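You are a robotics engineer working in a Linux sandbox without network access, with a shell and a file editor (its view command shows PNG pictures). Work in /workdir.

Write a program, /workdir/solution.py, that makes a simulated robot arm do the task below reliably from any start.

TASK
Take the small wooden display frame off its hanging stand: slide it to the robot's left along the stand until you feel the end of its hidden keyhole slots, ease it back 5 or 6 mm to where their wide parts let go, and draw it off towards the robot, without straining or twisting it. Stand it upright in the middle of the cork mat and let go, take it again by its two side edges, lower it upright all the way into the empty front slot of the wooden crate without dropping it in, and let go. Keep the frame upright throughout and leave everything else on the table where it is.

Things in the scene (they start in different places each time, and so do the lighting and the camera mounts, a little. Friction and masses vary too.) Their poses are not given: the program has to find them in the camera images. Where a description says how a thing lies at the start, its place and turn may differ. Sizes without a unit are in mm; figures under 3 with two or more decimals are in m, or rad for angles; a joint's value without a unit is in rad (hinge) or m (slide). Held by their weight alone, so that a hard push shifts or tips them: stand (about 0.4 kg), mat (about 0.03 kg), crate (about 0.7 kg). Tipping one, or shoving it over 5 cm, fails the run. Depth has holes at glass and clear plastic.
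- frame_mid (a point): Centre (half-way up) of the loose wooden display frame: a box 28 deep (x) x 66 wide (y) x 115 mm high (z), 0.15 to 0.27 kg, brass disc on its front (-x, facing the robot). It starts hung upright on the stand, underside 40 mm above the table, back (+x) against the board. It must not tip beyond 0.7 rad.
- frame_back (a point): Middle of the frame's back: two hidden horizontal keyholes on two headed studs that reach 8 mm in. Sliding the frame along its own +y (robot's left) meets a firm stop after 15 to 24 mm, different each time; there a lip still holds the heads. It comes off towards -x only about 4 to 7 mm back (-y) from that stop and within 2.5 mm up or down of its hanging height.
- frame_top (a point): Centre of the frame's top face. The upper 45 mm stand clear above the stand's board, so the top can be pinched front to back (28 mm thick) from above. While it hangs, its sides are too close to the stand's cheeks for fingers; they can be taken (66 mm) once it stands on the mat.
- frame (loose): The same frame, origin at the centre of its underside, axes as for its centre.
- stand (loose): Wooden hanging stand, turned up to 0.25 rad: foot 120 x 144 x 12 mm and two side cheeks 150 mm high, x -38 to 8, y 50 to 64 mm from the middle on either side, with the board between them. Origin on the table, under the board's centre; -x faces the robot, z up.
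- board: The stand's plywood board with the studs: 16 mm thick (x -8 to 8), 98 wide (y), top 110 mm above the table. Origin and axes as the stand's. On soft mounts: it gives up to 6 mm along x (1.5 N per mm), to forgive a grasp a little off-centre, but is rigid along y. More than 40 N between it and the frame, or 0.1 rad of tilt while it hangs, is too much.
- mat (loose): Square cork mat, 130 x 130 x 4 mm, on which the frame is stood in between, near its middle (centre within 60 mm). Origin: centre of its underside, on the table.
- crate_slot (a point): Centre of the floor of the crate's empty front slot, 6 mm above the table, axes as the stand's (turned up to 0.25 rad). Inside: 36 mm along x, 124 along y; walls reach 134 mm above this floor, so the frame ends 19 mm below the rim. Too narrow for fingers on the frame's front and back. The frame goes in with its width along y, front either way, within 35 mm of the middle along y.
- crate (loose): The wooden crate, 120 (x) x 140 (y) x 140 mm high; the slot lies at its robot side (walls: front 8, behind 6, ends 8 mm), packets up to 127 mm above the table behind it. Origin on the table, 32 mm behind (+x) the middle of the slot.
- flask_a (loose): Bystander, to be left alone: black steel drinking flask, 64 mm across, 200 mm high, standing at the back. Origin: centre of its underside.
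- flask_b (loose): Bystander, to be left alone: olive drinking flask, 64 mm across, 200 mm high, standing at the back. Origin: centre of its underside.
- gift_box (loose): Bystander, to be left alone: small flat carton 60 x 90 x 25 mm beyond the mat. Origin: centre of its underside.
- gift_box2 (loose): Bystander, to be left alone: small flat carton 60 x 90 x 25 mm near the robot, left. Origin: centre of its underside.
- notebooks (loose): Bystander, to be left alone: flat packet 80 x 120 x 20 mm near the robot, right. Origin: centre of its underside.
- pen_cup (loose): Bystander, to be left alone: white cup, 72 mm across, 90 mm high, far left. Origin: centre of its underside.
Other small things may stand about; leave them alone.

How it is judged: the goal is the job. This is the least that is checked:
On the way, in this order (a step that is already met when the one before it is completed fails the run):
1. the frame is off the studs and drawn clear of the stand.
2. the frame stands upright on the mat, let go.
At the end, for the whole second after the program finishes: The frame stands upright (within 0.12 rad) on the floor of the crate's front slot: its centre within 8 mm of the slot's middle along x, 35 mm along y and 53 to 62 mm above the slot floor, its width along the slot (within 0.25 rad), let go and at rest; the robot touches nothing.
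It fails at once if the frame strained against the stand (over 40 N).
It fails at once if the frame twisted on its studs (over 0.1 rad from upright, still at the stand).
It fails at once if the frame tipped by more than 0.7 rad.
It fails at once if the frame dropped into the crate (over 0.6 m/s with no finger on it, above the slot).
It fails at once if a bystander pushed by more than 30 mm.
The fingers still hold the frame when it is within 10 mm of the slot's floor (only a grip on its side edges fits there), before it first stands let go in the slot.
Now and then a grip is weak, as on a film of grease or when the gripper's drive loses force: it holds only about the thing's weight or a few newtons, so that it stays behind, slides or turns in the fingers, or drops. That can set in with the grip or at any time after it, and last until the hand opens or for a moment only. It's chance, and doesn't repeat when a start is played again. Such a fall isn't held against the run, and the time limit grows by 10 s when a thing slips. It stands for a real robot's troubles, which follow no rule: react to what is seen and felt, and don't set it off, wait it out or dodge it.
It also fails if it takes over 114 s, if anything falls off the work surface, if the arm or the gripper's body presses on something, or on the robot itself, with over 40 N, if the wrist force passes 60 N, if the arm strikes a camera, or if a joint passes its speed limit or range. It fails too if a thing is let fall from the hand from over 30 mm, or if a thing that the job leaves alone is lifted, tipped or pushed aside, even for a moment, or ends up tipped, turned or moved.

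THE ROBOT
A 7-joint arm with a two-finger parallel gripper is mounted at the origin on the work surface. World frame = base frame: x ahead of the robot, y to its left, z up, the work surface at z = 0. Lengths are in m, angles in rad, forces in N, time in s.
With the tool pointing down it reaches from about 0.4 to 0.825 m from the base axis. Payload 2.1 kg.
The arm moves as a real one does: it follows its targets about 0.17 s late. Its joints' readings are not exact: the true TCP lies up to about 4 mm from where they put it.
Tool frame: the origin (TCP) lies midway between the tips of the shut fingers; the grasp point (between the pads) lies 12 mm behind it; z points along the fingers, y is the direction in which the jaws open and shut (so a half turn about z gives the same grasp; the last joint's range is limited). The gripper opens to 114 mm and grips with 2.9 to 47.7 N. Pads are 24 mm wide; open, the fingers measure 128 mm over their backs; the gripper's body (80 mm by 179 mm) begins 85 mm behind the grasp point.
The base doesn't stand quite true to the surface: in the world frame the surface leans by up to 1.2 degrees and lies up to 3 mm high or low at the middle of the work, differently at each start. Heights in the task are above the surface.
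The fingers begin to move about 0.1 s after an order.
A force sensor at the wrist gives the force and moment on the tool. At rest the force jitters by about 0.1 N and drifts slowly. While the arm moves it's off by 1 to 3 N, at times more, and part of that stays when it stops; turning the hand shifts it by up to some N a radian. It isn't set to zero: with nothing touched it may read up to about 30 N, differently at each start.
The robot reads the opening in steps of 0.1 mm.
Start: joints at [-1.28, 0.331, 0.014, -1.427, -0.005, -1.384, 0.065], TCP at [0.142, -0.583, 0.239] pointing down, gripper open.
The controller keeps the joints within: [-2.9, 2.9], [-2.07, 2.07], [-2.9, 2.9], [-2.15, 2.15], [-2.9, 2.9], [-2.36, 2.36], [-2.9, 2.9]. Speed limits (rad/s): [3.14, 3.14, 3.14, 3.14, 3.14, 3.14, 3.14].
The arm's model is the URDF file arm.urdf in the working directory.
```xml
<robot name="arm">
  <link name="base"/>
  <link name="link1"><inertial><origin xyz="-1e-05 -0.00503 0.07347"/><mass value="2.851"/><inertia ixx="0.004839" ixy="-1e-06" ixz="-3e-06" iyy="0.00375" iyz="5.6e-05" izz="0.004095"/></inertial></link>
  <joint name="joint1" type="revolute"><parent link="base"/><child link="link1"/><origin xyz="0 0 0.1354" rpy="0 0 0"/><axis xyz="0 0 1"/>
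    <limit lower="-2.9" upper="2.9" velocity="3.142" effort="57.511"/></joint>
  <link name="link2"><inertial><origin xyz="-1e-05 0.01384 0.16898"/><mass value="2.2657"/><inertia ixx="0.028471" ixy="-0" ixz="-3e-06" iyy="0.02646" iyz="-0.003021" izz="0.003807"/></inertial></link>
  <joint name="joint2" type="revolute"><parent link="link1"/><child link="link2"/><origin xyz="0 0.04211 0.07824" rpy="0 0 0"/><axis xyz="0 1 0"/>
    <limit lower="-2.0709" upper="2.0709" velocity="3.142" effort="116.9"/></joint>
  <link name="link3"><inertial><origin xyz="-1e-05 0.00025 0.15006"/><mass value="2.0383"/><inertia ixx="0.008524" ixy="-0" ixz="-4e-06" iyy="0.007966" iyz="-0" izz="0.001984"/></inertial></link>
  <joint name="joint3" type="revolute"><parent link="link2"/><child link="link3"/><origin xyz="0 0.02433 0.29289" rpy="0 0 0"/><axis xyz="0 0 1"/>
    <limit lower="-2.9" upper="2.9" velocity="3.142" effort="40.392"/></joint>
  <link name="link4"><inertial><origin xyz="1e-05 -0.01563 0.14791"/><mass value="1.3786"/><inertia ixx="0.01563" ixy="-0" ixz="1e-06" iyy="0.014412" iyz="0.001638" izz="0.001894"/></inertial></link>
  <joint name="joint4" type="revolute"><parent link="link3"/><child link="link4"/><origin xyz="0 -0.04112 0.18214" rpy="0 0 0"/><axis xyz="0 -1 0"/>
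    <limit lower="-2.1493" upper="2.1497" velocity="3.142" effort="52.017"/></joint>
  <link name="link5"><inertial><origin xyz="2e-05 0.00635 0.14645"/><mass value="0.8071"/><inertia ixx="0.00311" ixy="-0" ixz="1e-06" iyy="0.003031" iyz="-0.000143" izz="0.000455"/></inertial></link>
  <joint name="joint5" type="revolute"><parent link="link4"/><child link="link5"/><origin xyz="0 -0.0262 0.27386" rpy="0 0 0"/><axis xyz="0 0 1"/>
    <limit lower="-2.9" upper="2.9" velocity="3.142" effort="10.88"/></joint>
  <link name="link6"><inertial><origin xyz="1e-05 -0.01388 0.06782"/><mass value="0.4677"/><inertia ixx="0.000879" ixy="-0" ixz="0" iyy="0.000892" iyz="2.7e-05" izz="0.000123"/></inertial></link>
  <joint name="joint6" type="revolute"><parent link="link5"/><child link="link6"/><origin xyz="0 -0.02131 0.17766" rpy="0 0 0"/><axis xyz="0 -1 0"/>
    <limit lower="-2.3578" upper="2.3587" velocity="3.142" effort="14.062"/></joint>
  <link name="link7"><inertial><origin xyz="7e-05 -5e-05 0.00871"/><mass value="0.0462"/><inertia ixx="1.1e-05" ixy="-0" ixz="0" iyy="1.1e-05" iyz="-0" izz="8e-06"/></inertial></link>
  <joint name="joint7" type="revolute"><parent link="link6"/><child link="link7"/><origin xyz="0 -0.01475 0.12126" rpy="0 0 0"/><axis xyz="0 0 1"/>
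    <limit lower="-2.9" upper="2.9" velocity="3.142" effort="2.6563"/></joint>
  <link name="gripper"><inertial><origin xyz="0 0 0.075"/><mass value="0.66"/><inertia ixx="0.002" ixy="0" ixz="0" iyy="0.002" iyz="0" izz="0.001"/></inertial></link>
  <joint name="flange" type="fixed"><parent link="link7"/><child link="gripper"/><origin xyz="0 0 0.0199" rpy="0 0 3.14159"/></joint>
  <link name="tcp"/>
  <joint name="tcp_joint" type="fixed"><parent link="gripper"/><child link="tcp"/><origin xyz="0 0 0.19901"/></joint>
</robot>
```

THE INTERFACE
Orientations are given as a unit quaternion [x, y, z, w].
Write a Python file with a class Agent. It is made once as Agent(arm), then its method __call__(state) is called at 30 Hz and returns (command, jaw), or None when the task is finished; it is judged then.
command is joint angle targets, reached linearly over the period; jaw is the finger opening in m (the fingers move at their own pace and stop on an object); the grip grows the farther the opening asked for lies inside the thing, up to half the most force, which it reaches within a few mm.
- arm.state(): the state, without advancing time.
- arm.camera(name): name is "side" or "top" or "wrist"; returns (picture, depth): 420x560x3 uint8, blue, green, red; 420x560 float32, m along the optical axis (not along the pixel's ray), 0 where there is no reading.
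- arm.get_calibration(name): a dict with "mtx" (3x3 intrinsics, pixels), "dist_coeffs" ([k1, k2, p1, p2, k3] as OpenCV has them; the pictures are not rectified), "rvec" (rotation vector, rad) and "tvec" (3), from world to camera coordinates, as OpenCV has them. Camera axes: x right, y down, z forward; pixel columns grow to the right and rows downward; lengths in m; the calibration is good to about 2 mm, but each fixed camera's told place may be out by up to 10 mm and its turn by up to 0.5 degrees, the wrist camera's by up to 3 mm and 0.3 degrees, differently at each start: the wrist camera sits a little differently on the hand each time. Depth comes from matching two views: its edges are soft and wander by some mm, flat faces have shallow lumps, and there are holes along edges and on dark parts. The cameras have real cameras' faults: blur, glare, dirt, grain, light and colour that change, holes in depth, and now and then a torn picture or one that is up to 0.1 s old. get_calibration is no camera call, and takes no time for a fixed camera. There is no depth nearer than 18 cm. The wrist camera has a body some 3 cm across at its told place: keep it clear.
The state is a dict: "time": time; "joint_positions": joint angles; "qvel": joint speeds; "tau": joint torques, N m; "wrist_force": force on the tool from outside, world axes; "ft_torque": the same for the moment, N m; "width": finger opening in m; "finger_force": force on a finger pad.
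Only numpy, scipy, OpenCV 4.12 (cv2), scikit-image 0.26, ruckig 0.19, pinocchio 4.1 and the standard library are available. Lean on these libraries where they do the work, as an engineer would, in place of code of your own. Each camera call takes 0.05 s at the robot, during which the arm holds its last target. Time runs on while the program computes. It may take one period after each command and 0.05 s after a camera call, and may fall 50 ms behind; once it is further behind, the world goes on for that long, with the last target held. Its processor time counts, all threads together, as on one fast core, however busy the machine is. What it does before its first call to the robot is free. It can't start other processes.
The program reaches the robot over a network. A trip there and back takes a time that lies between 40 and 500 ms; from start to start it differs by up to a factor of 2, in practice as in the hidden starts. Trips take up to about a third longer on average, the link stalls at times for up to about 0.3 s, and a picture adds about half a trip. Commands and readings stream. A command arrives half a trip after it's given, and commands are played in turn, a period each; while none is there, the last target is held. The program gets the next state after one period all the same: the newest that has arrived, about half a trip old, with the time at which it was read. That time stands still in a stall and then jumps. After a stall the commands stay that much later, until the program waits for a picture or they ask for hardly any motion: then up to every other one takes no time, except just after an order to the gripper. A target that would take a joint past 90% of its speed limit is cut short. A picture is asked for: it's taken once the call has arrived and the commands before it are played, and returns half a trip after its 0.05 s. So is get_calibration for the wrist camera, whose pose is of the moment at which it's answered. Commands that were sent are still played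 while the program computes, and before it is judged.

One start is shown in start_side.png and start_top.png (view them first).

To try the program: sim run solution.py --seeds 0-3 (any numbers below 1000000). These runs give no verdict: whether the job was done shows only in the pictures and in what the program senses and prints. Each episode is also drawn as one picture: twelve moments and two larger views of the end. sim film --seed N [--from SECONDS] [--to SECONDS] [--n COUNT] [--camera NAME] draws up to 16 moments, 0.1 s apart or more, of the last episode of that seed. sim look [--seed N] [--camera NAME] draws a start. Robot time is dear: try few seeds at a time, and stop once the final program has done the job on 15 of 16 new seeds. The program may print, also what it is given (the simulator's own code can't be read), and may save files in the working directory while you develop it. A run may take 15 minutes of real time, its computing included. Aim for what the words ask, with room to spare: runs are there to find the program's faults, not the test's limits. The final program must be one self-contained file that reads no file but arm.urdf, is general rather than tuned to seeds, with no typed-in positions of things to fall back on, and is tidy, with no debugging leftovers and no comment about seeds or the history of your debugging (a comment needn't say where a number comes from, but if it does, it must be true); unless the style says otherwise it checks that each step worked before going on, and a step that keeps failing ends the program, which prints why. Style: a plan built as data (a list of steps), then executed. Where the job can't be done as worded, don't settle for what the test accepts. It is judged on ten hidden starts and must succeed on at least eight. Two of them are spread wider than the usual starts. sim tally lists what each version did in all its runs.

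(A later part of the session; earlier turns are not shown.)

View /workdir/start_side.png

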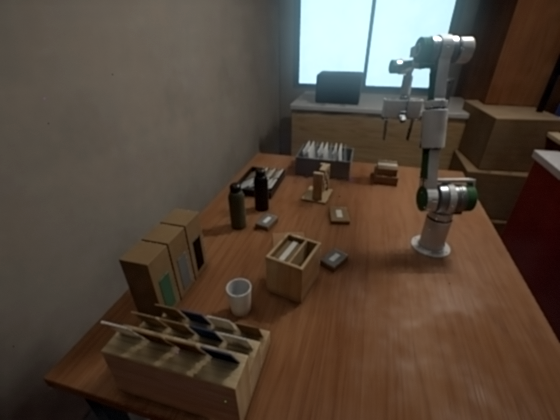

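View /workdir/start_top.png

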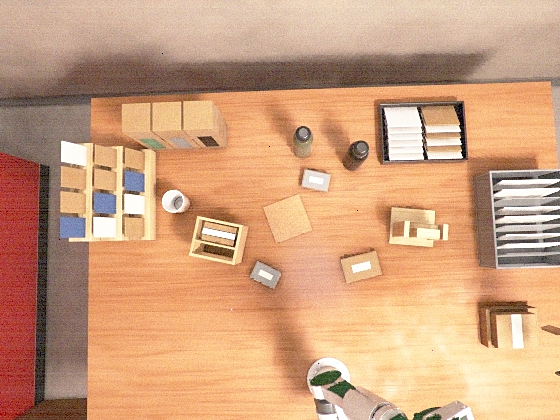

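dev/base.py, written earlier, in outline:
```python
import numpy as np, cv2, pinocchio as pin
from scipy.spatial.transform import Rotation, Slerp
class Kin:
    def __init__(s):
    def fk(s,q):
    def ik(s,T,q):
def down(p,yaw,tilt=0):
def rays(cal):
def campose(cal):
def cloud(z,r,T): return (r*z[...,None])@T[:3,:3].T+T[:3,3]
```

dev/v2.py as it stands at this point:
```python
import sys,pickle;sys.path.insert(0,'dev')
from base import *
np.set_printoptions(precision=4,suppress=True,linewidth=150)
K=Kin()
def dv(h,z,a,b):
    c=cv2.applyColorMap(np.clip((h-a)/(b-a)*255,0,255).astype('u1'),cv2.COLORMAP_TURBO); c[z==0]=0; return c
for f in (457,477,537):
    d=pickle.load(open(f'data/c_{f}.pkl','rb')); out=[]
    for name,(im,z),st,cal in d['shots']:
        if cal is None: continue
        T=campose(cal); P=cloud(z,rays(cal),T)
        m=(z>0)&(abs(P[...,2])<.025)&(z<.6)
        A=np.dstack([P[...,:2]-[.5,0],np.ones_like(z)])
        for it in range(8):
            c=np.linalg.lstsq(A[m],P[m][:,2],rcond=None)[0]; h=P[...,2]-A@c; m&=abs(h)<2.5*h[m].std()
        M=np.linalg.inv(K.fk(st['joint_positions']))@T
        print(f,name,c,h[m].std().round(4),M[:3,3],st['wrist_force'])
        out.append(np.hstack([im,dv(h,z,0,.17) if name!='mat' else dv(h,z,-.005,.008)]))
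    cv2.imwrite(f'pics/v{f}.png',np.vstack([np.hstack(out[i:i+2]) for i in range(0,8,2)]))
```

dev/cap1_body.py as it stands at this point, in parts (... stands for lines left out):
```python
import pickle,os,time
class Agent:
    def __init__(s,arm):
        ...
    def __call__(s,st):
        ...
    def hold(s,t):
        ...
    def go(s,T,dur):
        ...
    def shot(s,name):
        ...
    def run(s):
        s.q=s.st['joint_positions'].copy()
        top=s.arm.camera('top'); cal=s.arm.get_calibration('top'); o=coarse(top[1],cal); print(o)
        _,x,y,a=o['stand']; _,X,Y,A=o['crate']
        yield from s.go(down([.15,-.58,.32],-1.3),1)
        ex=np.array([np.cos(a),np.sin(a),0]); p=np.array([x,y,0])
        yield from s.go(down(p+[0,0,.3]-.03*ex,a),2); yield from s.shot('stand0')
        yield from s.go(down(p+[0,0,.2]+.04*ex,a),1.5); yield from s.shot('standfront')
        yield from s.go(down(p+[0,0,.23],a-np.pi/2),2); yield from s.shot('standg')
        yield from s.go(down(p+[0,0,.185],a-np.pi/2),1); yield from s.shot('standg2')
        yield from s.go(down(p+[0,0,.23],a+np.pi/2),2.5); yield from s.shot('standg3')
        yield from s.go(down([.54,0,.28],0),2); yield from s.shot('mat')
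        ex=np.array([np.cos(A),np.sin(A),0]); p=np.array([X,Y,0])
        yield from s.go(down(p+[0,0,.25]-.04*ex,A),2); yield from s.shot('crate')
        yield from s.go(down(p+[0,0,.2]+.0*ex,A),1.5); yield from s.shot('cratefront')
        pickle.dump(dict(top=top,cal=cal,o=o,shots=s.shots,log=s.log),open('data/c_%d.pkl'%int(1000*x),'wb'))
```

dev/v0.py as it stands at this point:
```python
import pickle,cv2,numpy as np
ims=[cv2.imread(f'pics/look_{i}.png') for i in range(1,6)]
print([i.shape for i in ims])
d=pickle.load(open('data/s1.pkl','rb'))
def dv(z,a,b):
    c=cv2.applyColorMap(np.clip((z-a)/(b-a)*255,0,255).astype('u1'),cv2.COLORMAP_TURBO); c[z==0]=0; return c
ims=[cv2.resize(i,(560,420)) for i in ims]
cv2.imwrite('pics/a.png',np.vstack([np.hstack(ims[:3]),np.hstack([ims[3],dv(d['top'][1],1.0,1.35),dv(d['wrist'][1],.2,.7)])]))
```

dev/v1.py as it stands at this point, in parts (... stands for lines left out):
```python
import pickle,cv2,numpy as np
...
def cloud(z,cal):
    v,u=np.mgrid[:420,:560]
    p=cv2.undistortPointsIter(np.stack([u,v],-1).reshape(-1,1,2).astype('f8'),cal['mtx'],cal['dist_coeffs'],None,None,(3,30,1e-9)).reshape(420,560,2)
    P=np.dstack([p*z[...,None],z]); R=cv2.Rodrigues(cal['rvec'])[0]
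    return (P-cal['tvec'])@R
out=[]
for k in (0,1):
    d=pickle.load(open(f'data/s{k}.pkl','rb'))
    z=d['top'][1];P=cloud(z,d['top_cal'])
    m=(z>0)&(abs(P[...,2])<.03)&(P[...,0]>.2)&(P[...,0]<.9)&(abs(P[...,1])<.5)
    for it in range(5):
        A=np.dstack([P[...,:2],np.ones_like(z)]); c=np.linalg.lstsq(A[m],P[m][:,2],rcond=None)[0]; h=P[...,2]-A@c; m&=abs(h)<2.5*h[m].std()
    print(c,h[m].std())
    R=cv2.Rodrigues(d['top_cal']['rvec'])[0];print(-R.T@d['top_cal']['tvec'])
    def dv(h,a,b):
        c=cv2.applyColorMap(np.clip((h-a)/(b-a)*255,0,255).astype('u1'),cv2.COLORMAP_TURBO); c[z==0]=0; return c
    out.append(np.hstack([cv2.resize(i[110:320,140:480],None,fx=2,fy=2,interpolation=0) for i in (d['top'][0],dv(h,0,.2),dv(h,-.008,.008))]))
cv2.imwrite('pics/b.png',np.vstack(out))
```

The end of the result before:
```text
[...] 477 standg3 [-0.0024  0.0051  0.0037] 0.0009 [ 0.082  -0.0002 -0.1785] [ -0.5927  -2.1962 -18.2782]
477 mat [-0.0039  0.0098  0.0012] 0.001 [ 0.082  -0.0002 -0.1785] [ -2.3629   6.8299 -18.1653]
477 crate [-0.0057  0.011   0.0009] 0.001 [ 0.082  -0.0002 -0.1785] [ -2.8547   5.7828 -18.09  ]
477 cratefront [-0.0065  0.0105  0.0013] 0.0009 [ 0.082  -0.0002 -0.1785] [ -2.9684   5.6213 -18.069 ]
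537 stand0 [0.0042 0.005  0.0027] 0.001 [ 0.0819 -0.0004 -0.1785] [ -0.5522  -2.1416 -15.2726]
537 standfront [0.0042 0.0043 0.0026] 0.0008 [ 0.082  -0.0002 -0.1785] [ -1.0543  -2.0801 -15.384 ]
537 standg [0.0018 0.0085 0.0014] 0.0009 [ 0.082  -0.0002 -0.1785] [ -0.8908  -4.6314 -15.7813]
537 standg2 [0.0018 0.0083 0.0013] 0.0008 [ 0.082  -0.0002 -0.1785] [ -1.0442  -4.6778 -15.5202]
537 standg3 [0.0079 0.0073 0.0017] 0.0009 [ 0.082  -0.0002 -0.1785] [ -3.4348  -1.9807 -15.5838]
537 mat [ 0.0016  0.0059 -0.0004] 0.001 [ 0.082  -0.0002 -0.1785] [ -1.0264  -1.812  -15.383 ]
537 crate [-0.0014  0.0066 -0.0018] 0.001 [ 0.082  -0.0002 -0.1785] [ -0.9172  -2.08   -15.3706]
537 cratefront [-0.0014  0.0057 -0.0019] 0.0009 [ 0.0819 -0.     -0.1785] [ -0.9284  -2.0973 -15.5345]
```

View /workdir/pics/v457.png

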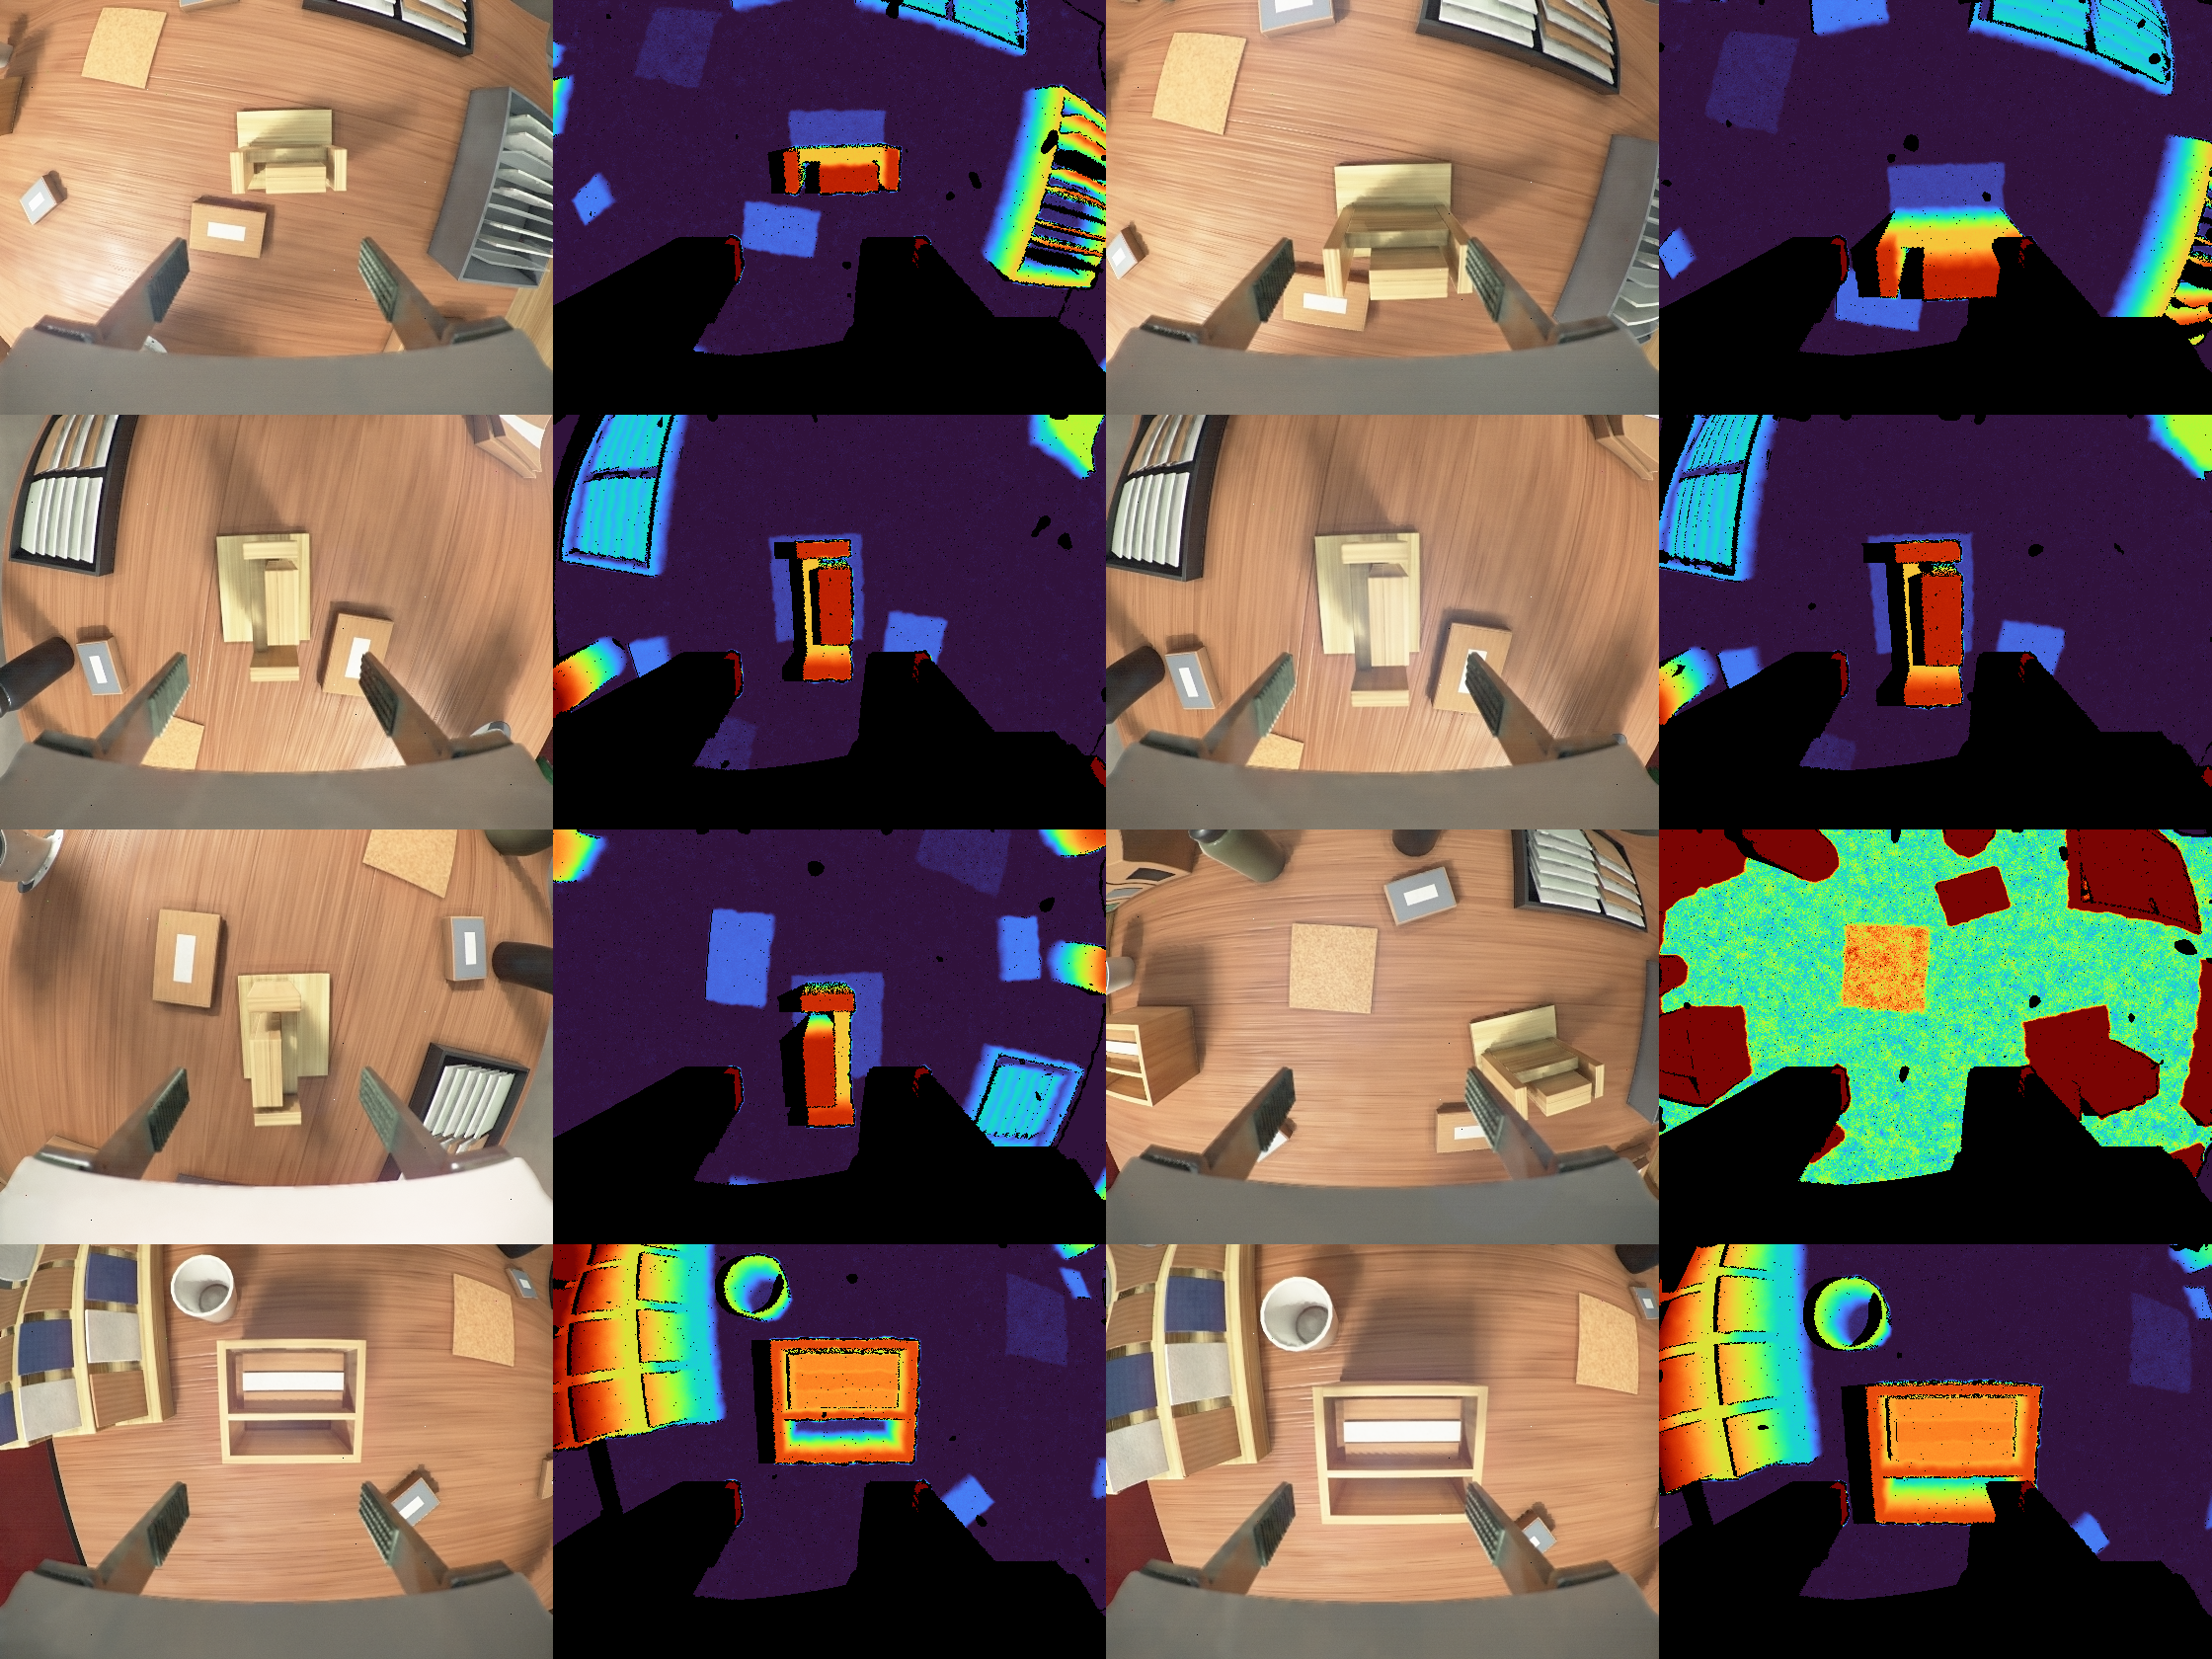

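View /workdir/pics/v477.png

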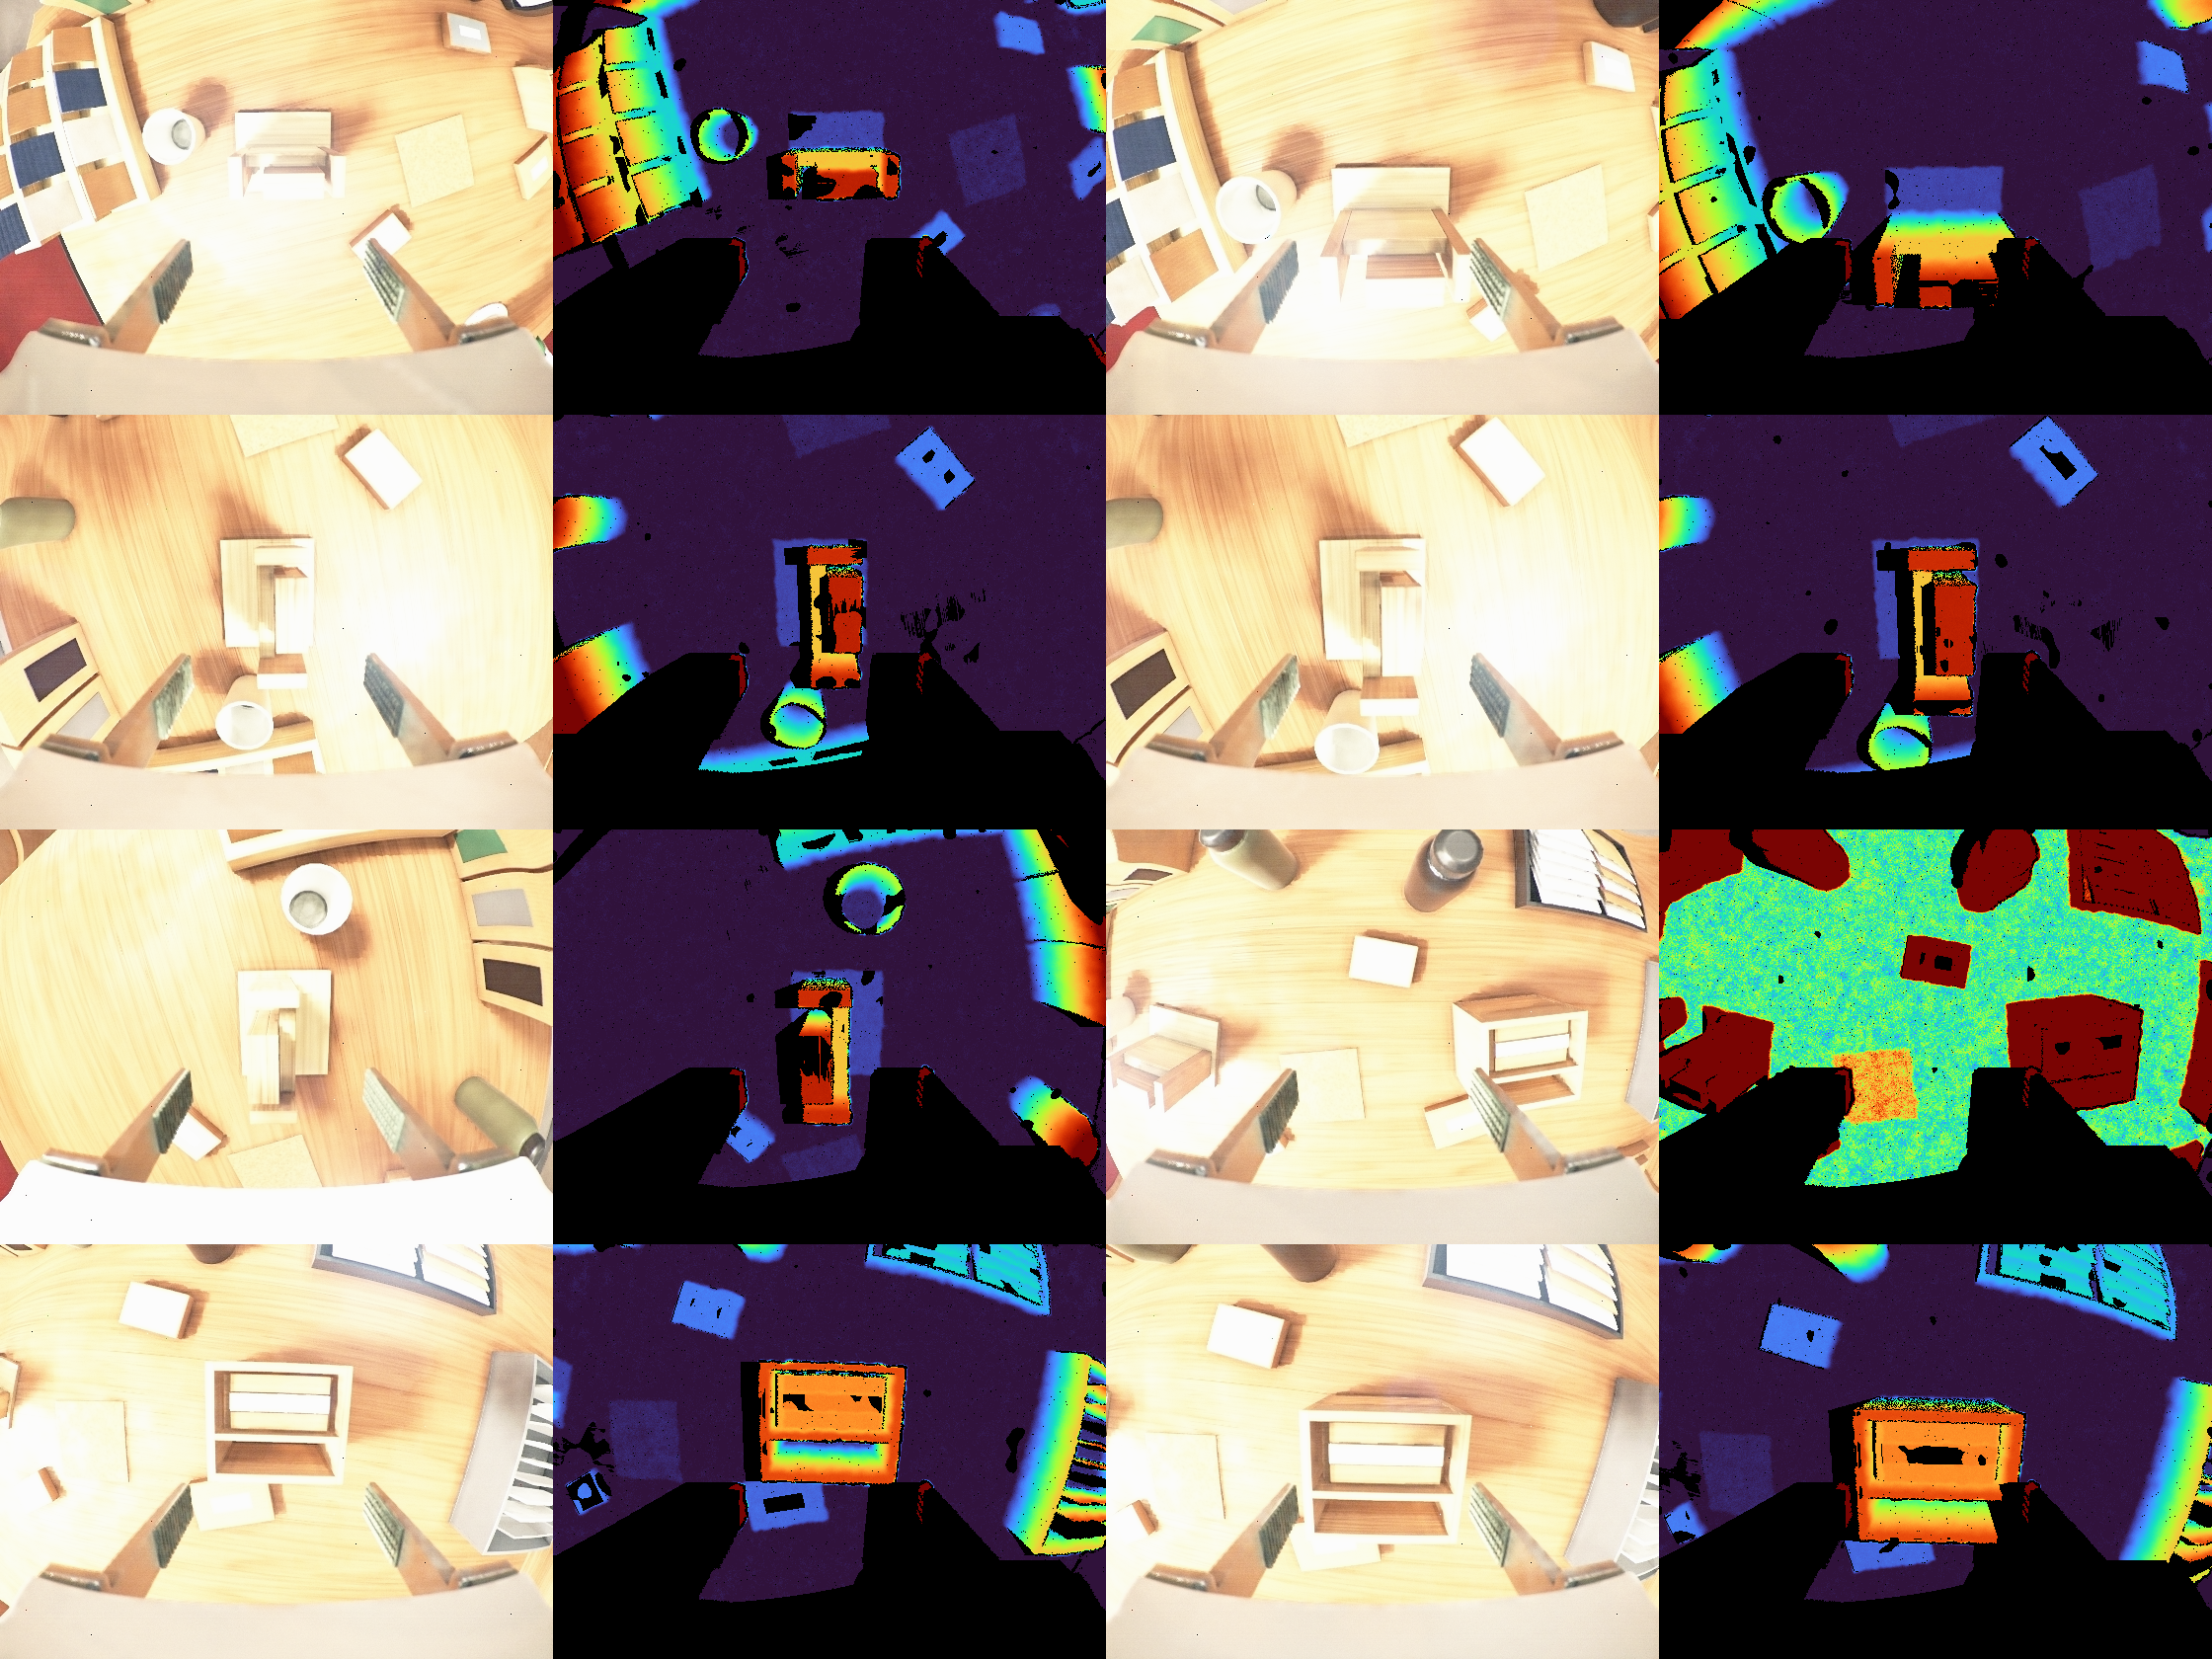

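```bash
cd /workdir; python -c "import matplotlib; print(matplotlib.__version__)"; cat > dev/plot.py <<'E'
import numpy as np,cv2
COL=[(0,0,220),(0,150,0),(220,0,0),(0,160,200),(180,0,180),(160,160,0),(0,0,0)]
def panel(series,title='',w=1500,h=240,dots=False,equal=False,marks=()):
    im=np.full((h,w,3),255,'u1'); X=np.concatenate([s[0] for s in series]);Y=np.concatenate([s[1] for s in series])
    x0,x1,y0,y1=X.min(),X.max(),Y.min(),Y.max()+1e-9
    sx=(w-70)/(x1-x0); sy=(h-36)/(y1-y0)
    if equal: sx=sy=min(sx,sy)
    def ticks(a,b,n):
        s=10**np.floor(np.log10((b-a)/n)); s*=min([k for k in (1,2,5,10) if k*s>=(b-a)/n]); return np.arange(np.ceil(a/s)*s,b,s)
    for t in ticks(x0,x1,25): u=int(60+(t-x0)*sx); cv2.line(im,(u,0),(u,h-14),(225,)*3); cv2.putText(im,'%g'%round(t,5),(u-10,h-2),0,.38,(0,0,0))
    for t in ticks(y0,y1,h//28): v=int(h-20-(t-y0)*sy); cv2.line(im,(55,v),(w,v),(225,)*3); cv2.putText(im,'%g'%round(t,5),(2,v+4),0,.38,(0,0,0))
    for k,(t,n) in enumerate(marks):
        u=int(60+(t-x0)*sx); cv2.line(im,(u,0),(u,h-14),(120,)*3); cv2.putText(im,n,(u+2,26+12*(k%3)),0,.35,(90,90,90))
    for (x,y),c in zip(series,COL):
        p=np.c_[60+(x-x0)*sx,h-20-(y-y0)*sy].astype('i4')
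        if dots: im[p[:,1],p[:,0]]=c
        else: cv2.polylines(im,[p],False,c,1,cv2.LINE_AA)
    cv2.putText(im,title,(65,12),0,.45,(0,0,0)); return im
E
cat > dev/f0.py <<'E'
import sys,pickle,time;sys.path.insert(0,'dev')
from base import *
from plot import panel
from scipy.optimize import least_squares
np.set_printoptions(precision=2,suppress=True,linewidth=150)
K=Kin()
STAND=np.array([[-38,8,50,64,0,150],[-38,8,-64,-50,0,150],[-8,8,-49,49,12,110]])/1e3
FRAME=np.array([[-14,14,-33,33,0,115]])/1e3
CRATE=np.array([[-26,-18,-70,70,0,140],[18,24,-70,70,0,140],[86,94,-70,70,0,140],[-26,94,62,70,0,140],[-26,94,-70,-62,0,140]])/1e3
def sdf(P,B):
    c=(B[:,::2]+B[:,1::2])/2;h=(B[:,1::2]-B[:,::2])/2
    d=abs(P[:,None]-c)-h
    return (np.linalg.norm(np.maximum(d,0),axis=2)+np.minimum(d.max(2),0)).min(1)
def loc(P,x):
    c,s=np.cos(x[3]),np.sin(x[3]); return (P-x[:3])@np.array([[c,-s,0],[s,c,0],[0,0,1]])
rows=[]
for f in (457,477,537):
    d=pickle.load(open(f'data/c_{f}.pkl','rb')); out=[]
    r=rays(d['shots'][1][3])
    for name,(im,z),st,cal in d['shots']:
        if name=='mat':continue
        if cal is None: continue
        T=campose(cal); P=cloud(z,r,T)[z>0]
        m=(abs(P[...,2])<.025)&(np.linalg.norm(P[:,:2]-T[:2,3],axis=1)<.3)
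        A=np.c_[P[:,:2],np.ones(len(P))]
        for it in range(8):
            c=np.linalg.lstsq(A[m],P[m][:,2],rcond=None)[0]; h=P[...,2]-A@c; m&=abs(h)<2.5*h[m].std()
        n=np.r_[-c[:2],1];n/=np.linalg.norm(n); R=Rotation.align_vectors([n],[[0,0,1]])[0].as_matrix()
        o=d['o'][name[:5]]; p0=np.array([o[1],o[2],c@[o[1],o[2],1]]); Q=(P-p0)@R
        Q=Q[(Q[:,2]>.02)&(Q[:,2]<.165)&(abs(Q[:,:2])<.1).all(1)]
        if name[0]=='s':
            def res(x,Q):
                L=loc(Q,x); return np.minimum(sdf(L,STAND),sdf(L-[x[5],x[4],x[6]],FRAME))
            x=np.array([.018,0,0,o[3],-.01,-.022,.04])
        else:
            def res(x,Q): return sdf(loc(Q,x),CRATE)
            x=np.array([-.032,0,0,o[3]]); L=loc(Q,x); Q=Q[~((L[:,0]>.032)&(L[:,0]<.08)&(abs(L[:,1])<.055))]
        for s in (.003,.001,.0006):
            x=least_squares(res,x,args=(Q[::3],),loss='cauchy',f_scale=s,x_scale=.01).x
        w=p0+R@(x[:3]+[0,0,.15])
        print(f,name,w*1e3,'dz %.1f yaw %.3f'%(x[2]*1e3,x[3]),x[4:]*1e3,len(Q),np.median(abs(res(x,Q)))*1e3)
        L=loc(Q,x)*1e3
        if f==457 and name in('standg','standg2','crate','standfront'):
            t=L[:,2]>(145 if name[0]=='s' else 135); mm=abs(L[:,1])<20
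            rows.append(np.hstack([panel([(L[~t,0],L[~t,1]),(L[t,0],L[t,1])],name,600,500,1,1),panel([(L[mm,0],L[mm,2])],'xz',600,500,1,1),panel([(L[abs(L[:,0]+22)<10,1],L[abs(L[:,0]+22)<10,2])],'yz',600,500,1,1)]))
cv2.imwrite('pics/a.png',np.vstack(rows))
d=pickle.load(open(f'data/c_457.pkl','rb'))
t=np.array([s['time'] for s,c in d['log']]);q=np.array([s['joint_positions'] for s,c in d['log']]);u=np.array([c[0] for s,c in d['log']])
Ts=np.array([K.fk(x) for x in q]);Tu=np.array([K.fk(x) for x in u]);F=np.array([T[:3,:3].T@s['wrist_force'] for T,(s,c) in zip(Ts,d['log'])]);M=np.array([T[:3,:3].T@s['ft_torque'] for T,(s,c) in zip(Ts,d['log'])])
i=np.arange(len(t))*1.
cv2.imwrite('pics/b.png',np.vstack([panel([(i,np.clip(q[:,k]-u[:,k],-.005,.005)) for k in range(7)],'q err'),panel([(i,np.clip(Ts[:,k,3]-Tu[:,k,3],-.004,.004)*1e3) for k in range(3)],'p err'),panel([(i,F[:,k]-F[0,k]) for k in range(3)],'F tool'),panel([(i,M[:,k]-M[0,k]) for k in range(3)],'M tool'),panel([(i,t)],'t')]))
E
python dev/f0.py
```

View /workdir/pics/a.png

View /workdir/pics/b.png

```text
457 stand0 [ 474.94 -218.71  150.94] dz 0.3 yaw 0.235 [ -4.87 -24.3   39.71] 4752 0.5905706063595653
457 standfront [ 475.3  -218.79  151.99] dz 0.6 yaw 0.228 [ -5.64 -23.64  39.53] 9938 0.4589850041855814
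457 standg [ 478.58 -218.44  151.55] dz 0.5 yaw 0.226 [ -6.97 -23.24  39.74] 5987 0.5157325625382431
457 standg2 [ 478.44 -218.6   151.64] dz 0.3 yaw 0.215 [ -7.22 -23.11  39.92] 7910 0.4762994425857245
457 standg3 [ 474.45 -222.55  151.77] dz 0.6 yaw 0.216 [ -7.11 -21.73  39.59] 6491 0.5413809745481862
457 crate [461.96 406.36 151.39] dz 0.3 yaw -0.040 [] 10751 0.8300312612459226
457 cratefront [461.5  406.26 151.65] dz 0.3 yaw -0.045 [] 13874 0.7170735394705224
477 stand0 [483.71 348.36 155.39] dz 0.3 yaw -0.239 [ -5.14 -23.87  40.04] 4203 0.5620518317803747
477 standfront [498.38 344.29 165.23] dz 9.7 yaw -0.233 [ -5.28 -39.62  30.51] 9607 0.9364548191630202
477 standg [486.29 350.52 156.11] dz 0.6 yaw -0.250 [ -6.97 -24.75  39.68] 5580 0.5608397698661227
477 standg2 [485.47 350.93 156.24] dz 0.6 yaw -0.230 [ -6.55 -24.08  39.86] 7857 0.48169563587005526
477 standg3 [486.06 346.13 156.16] dz 0.7 yaw -0.251 [ -6.14 -24.06  39.66] 5231 0.5089929694589573
477 crate [ 468.29 -188.7   149.66] dz 0.7 yaw 0.115 [] 11159 0.9631489367569502
477 cratefront [ 468.18 -189.09  150.18] dz 0.6 yaw 0.121 [] 13474 0.9795429907355837
537 stand0 [542.18 319.82 154.04] dz -0.5 yaw -0.205 [ -9.44 -23.4   39.62] 5147 0.5353330882194931
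537 standfront [558.04 317.07 153.92] dz -0.3 yaw -0.203 [-10.2  -39.15  39.61] 10527 0.6674509250019344
537 standg [542.84 322.56 153.86] dz -0.4 yaw -0.199 [ -8.51 -22.45  39.61] 5932 0.5275863888130894
537 standg2 [543.31 322.58 153.7 ] dz -0.4 yaw -0.206 [ -8.77 -22.64  39.61] 8074 0.47234637093659937
537 standg3 [544.26 318.83 153.95] dz -0.4 yaw -0.200 [ -8.72 -23.46  39.61] 6163 0.5185152318899211
537 crate [ 539.52 -223.28  146.24] dz -0.5 yaw -0.226 [] 11359 1.0861733404256262
537 cratefront [ 539.8  -223.58  146.33] dz -0.5 yaw -0.222 [] 13376 1.06174421691369
Traceback (most recent call last):
  File "<string>", line 1, in <module>
    import matplotlib; print(matplotlib.__version__)
    ^^^^^^^^^^^^^^^^^
ModuleNotFoundError: No module named 'matplotlib'
```

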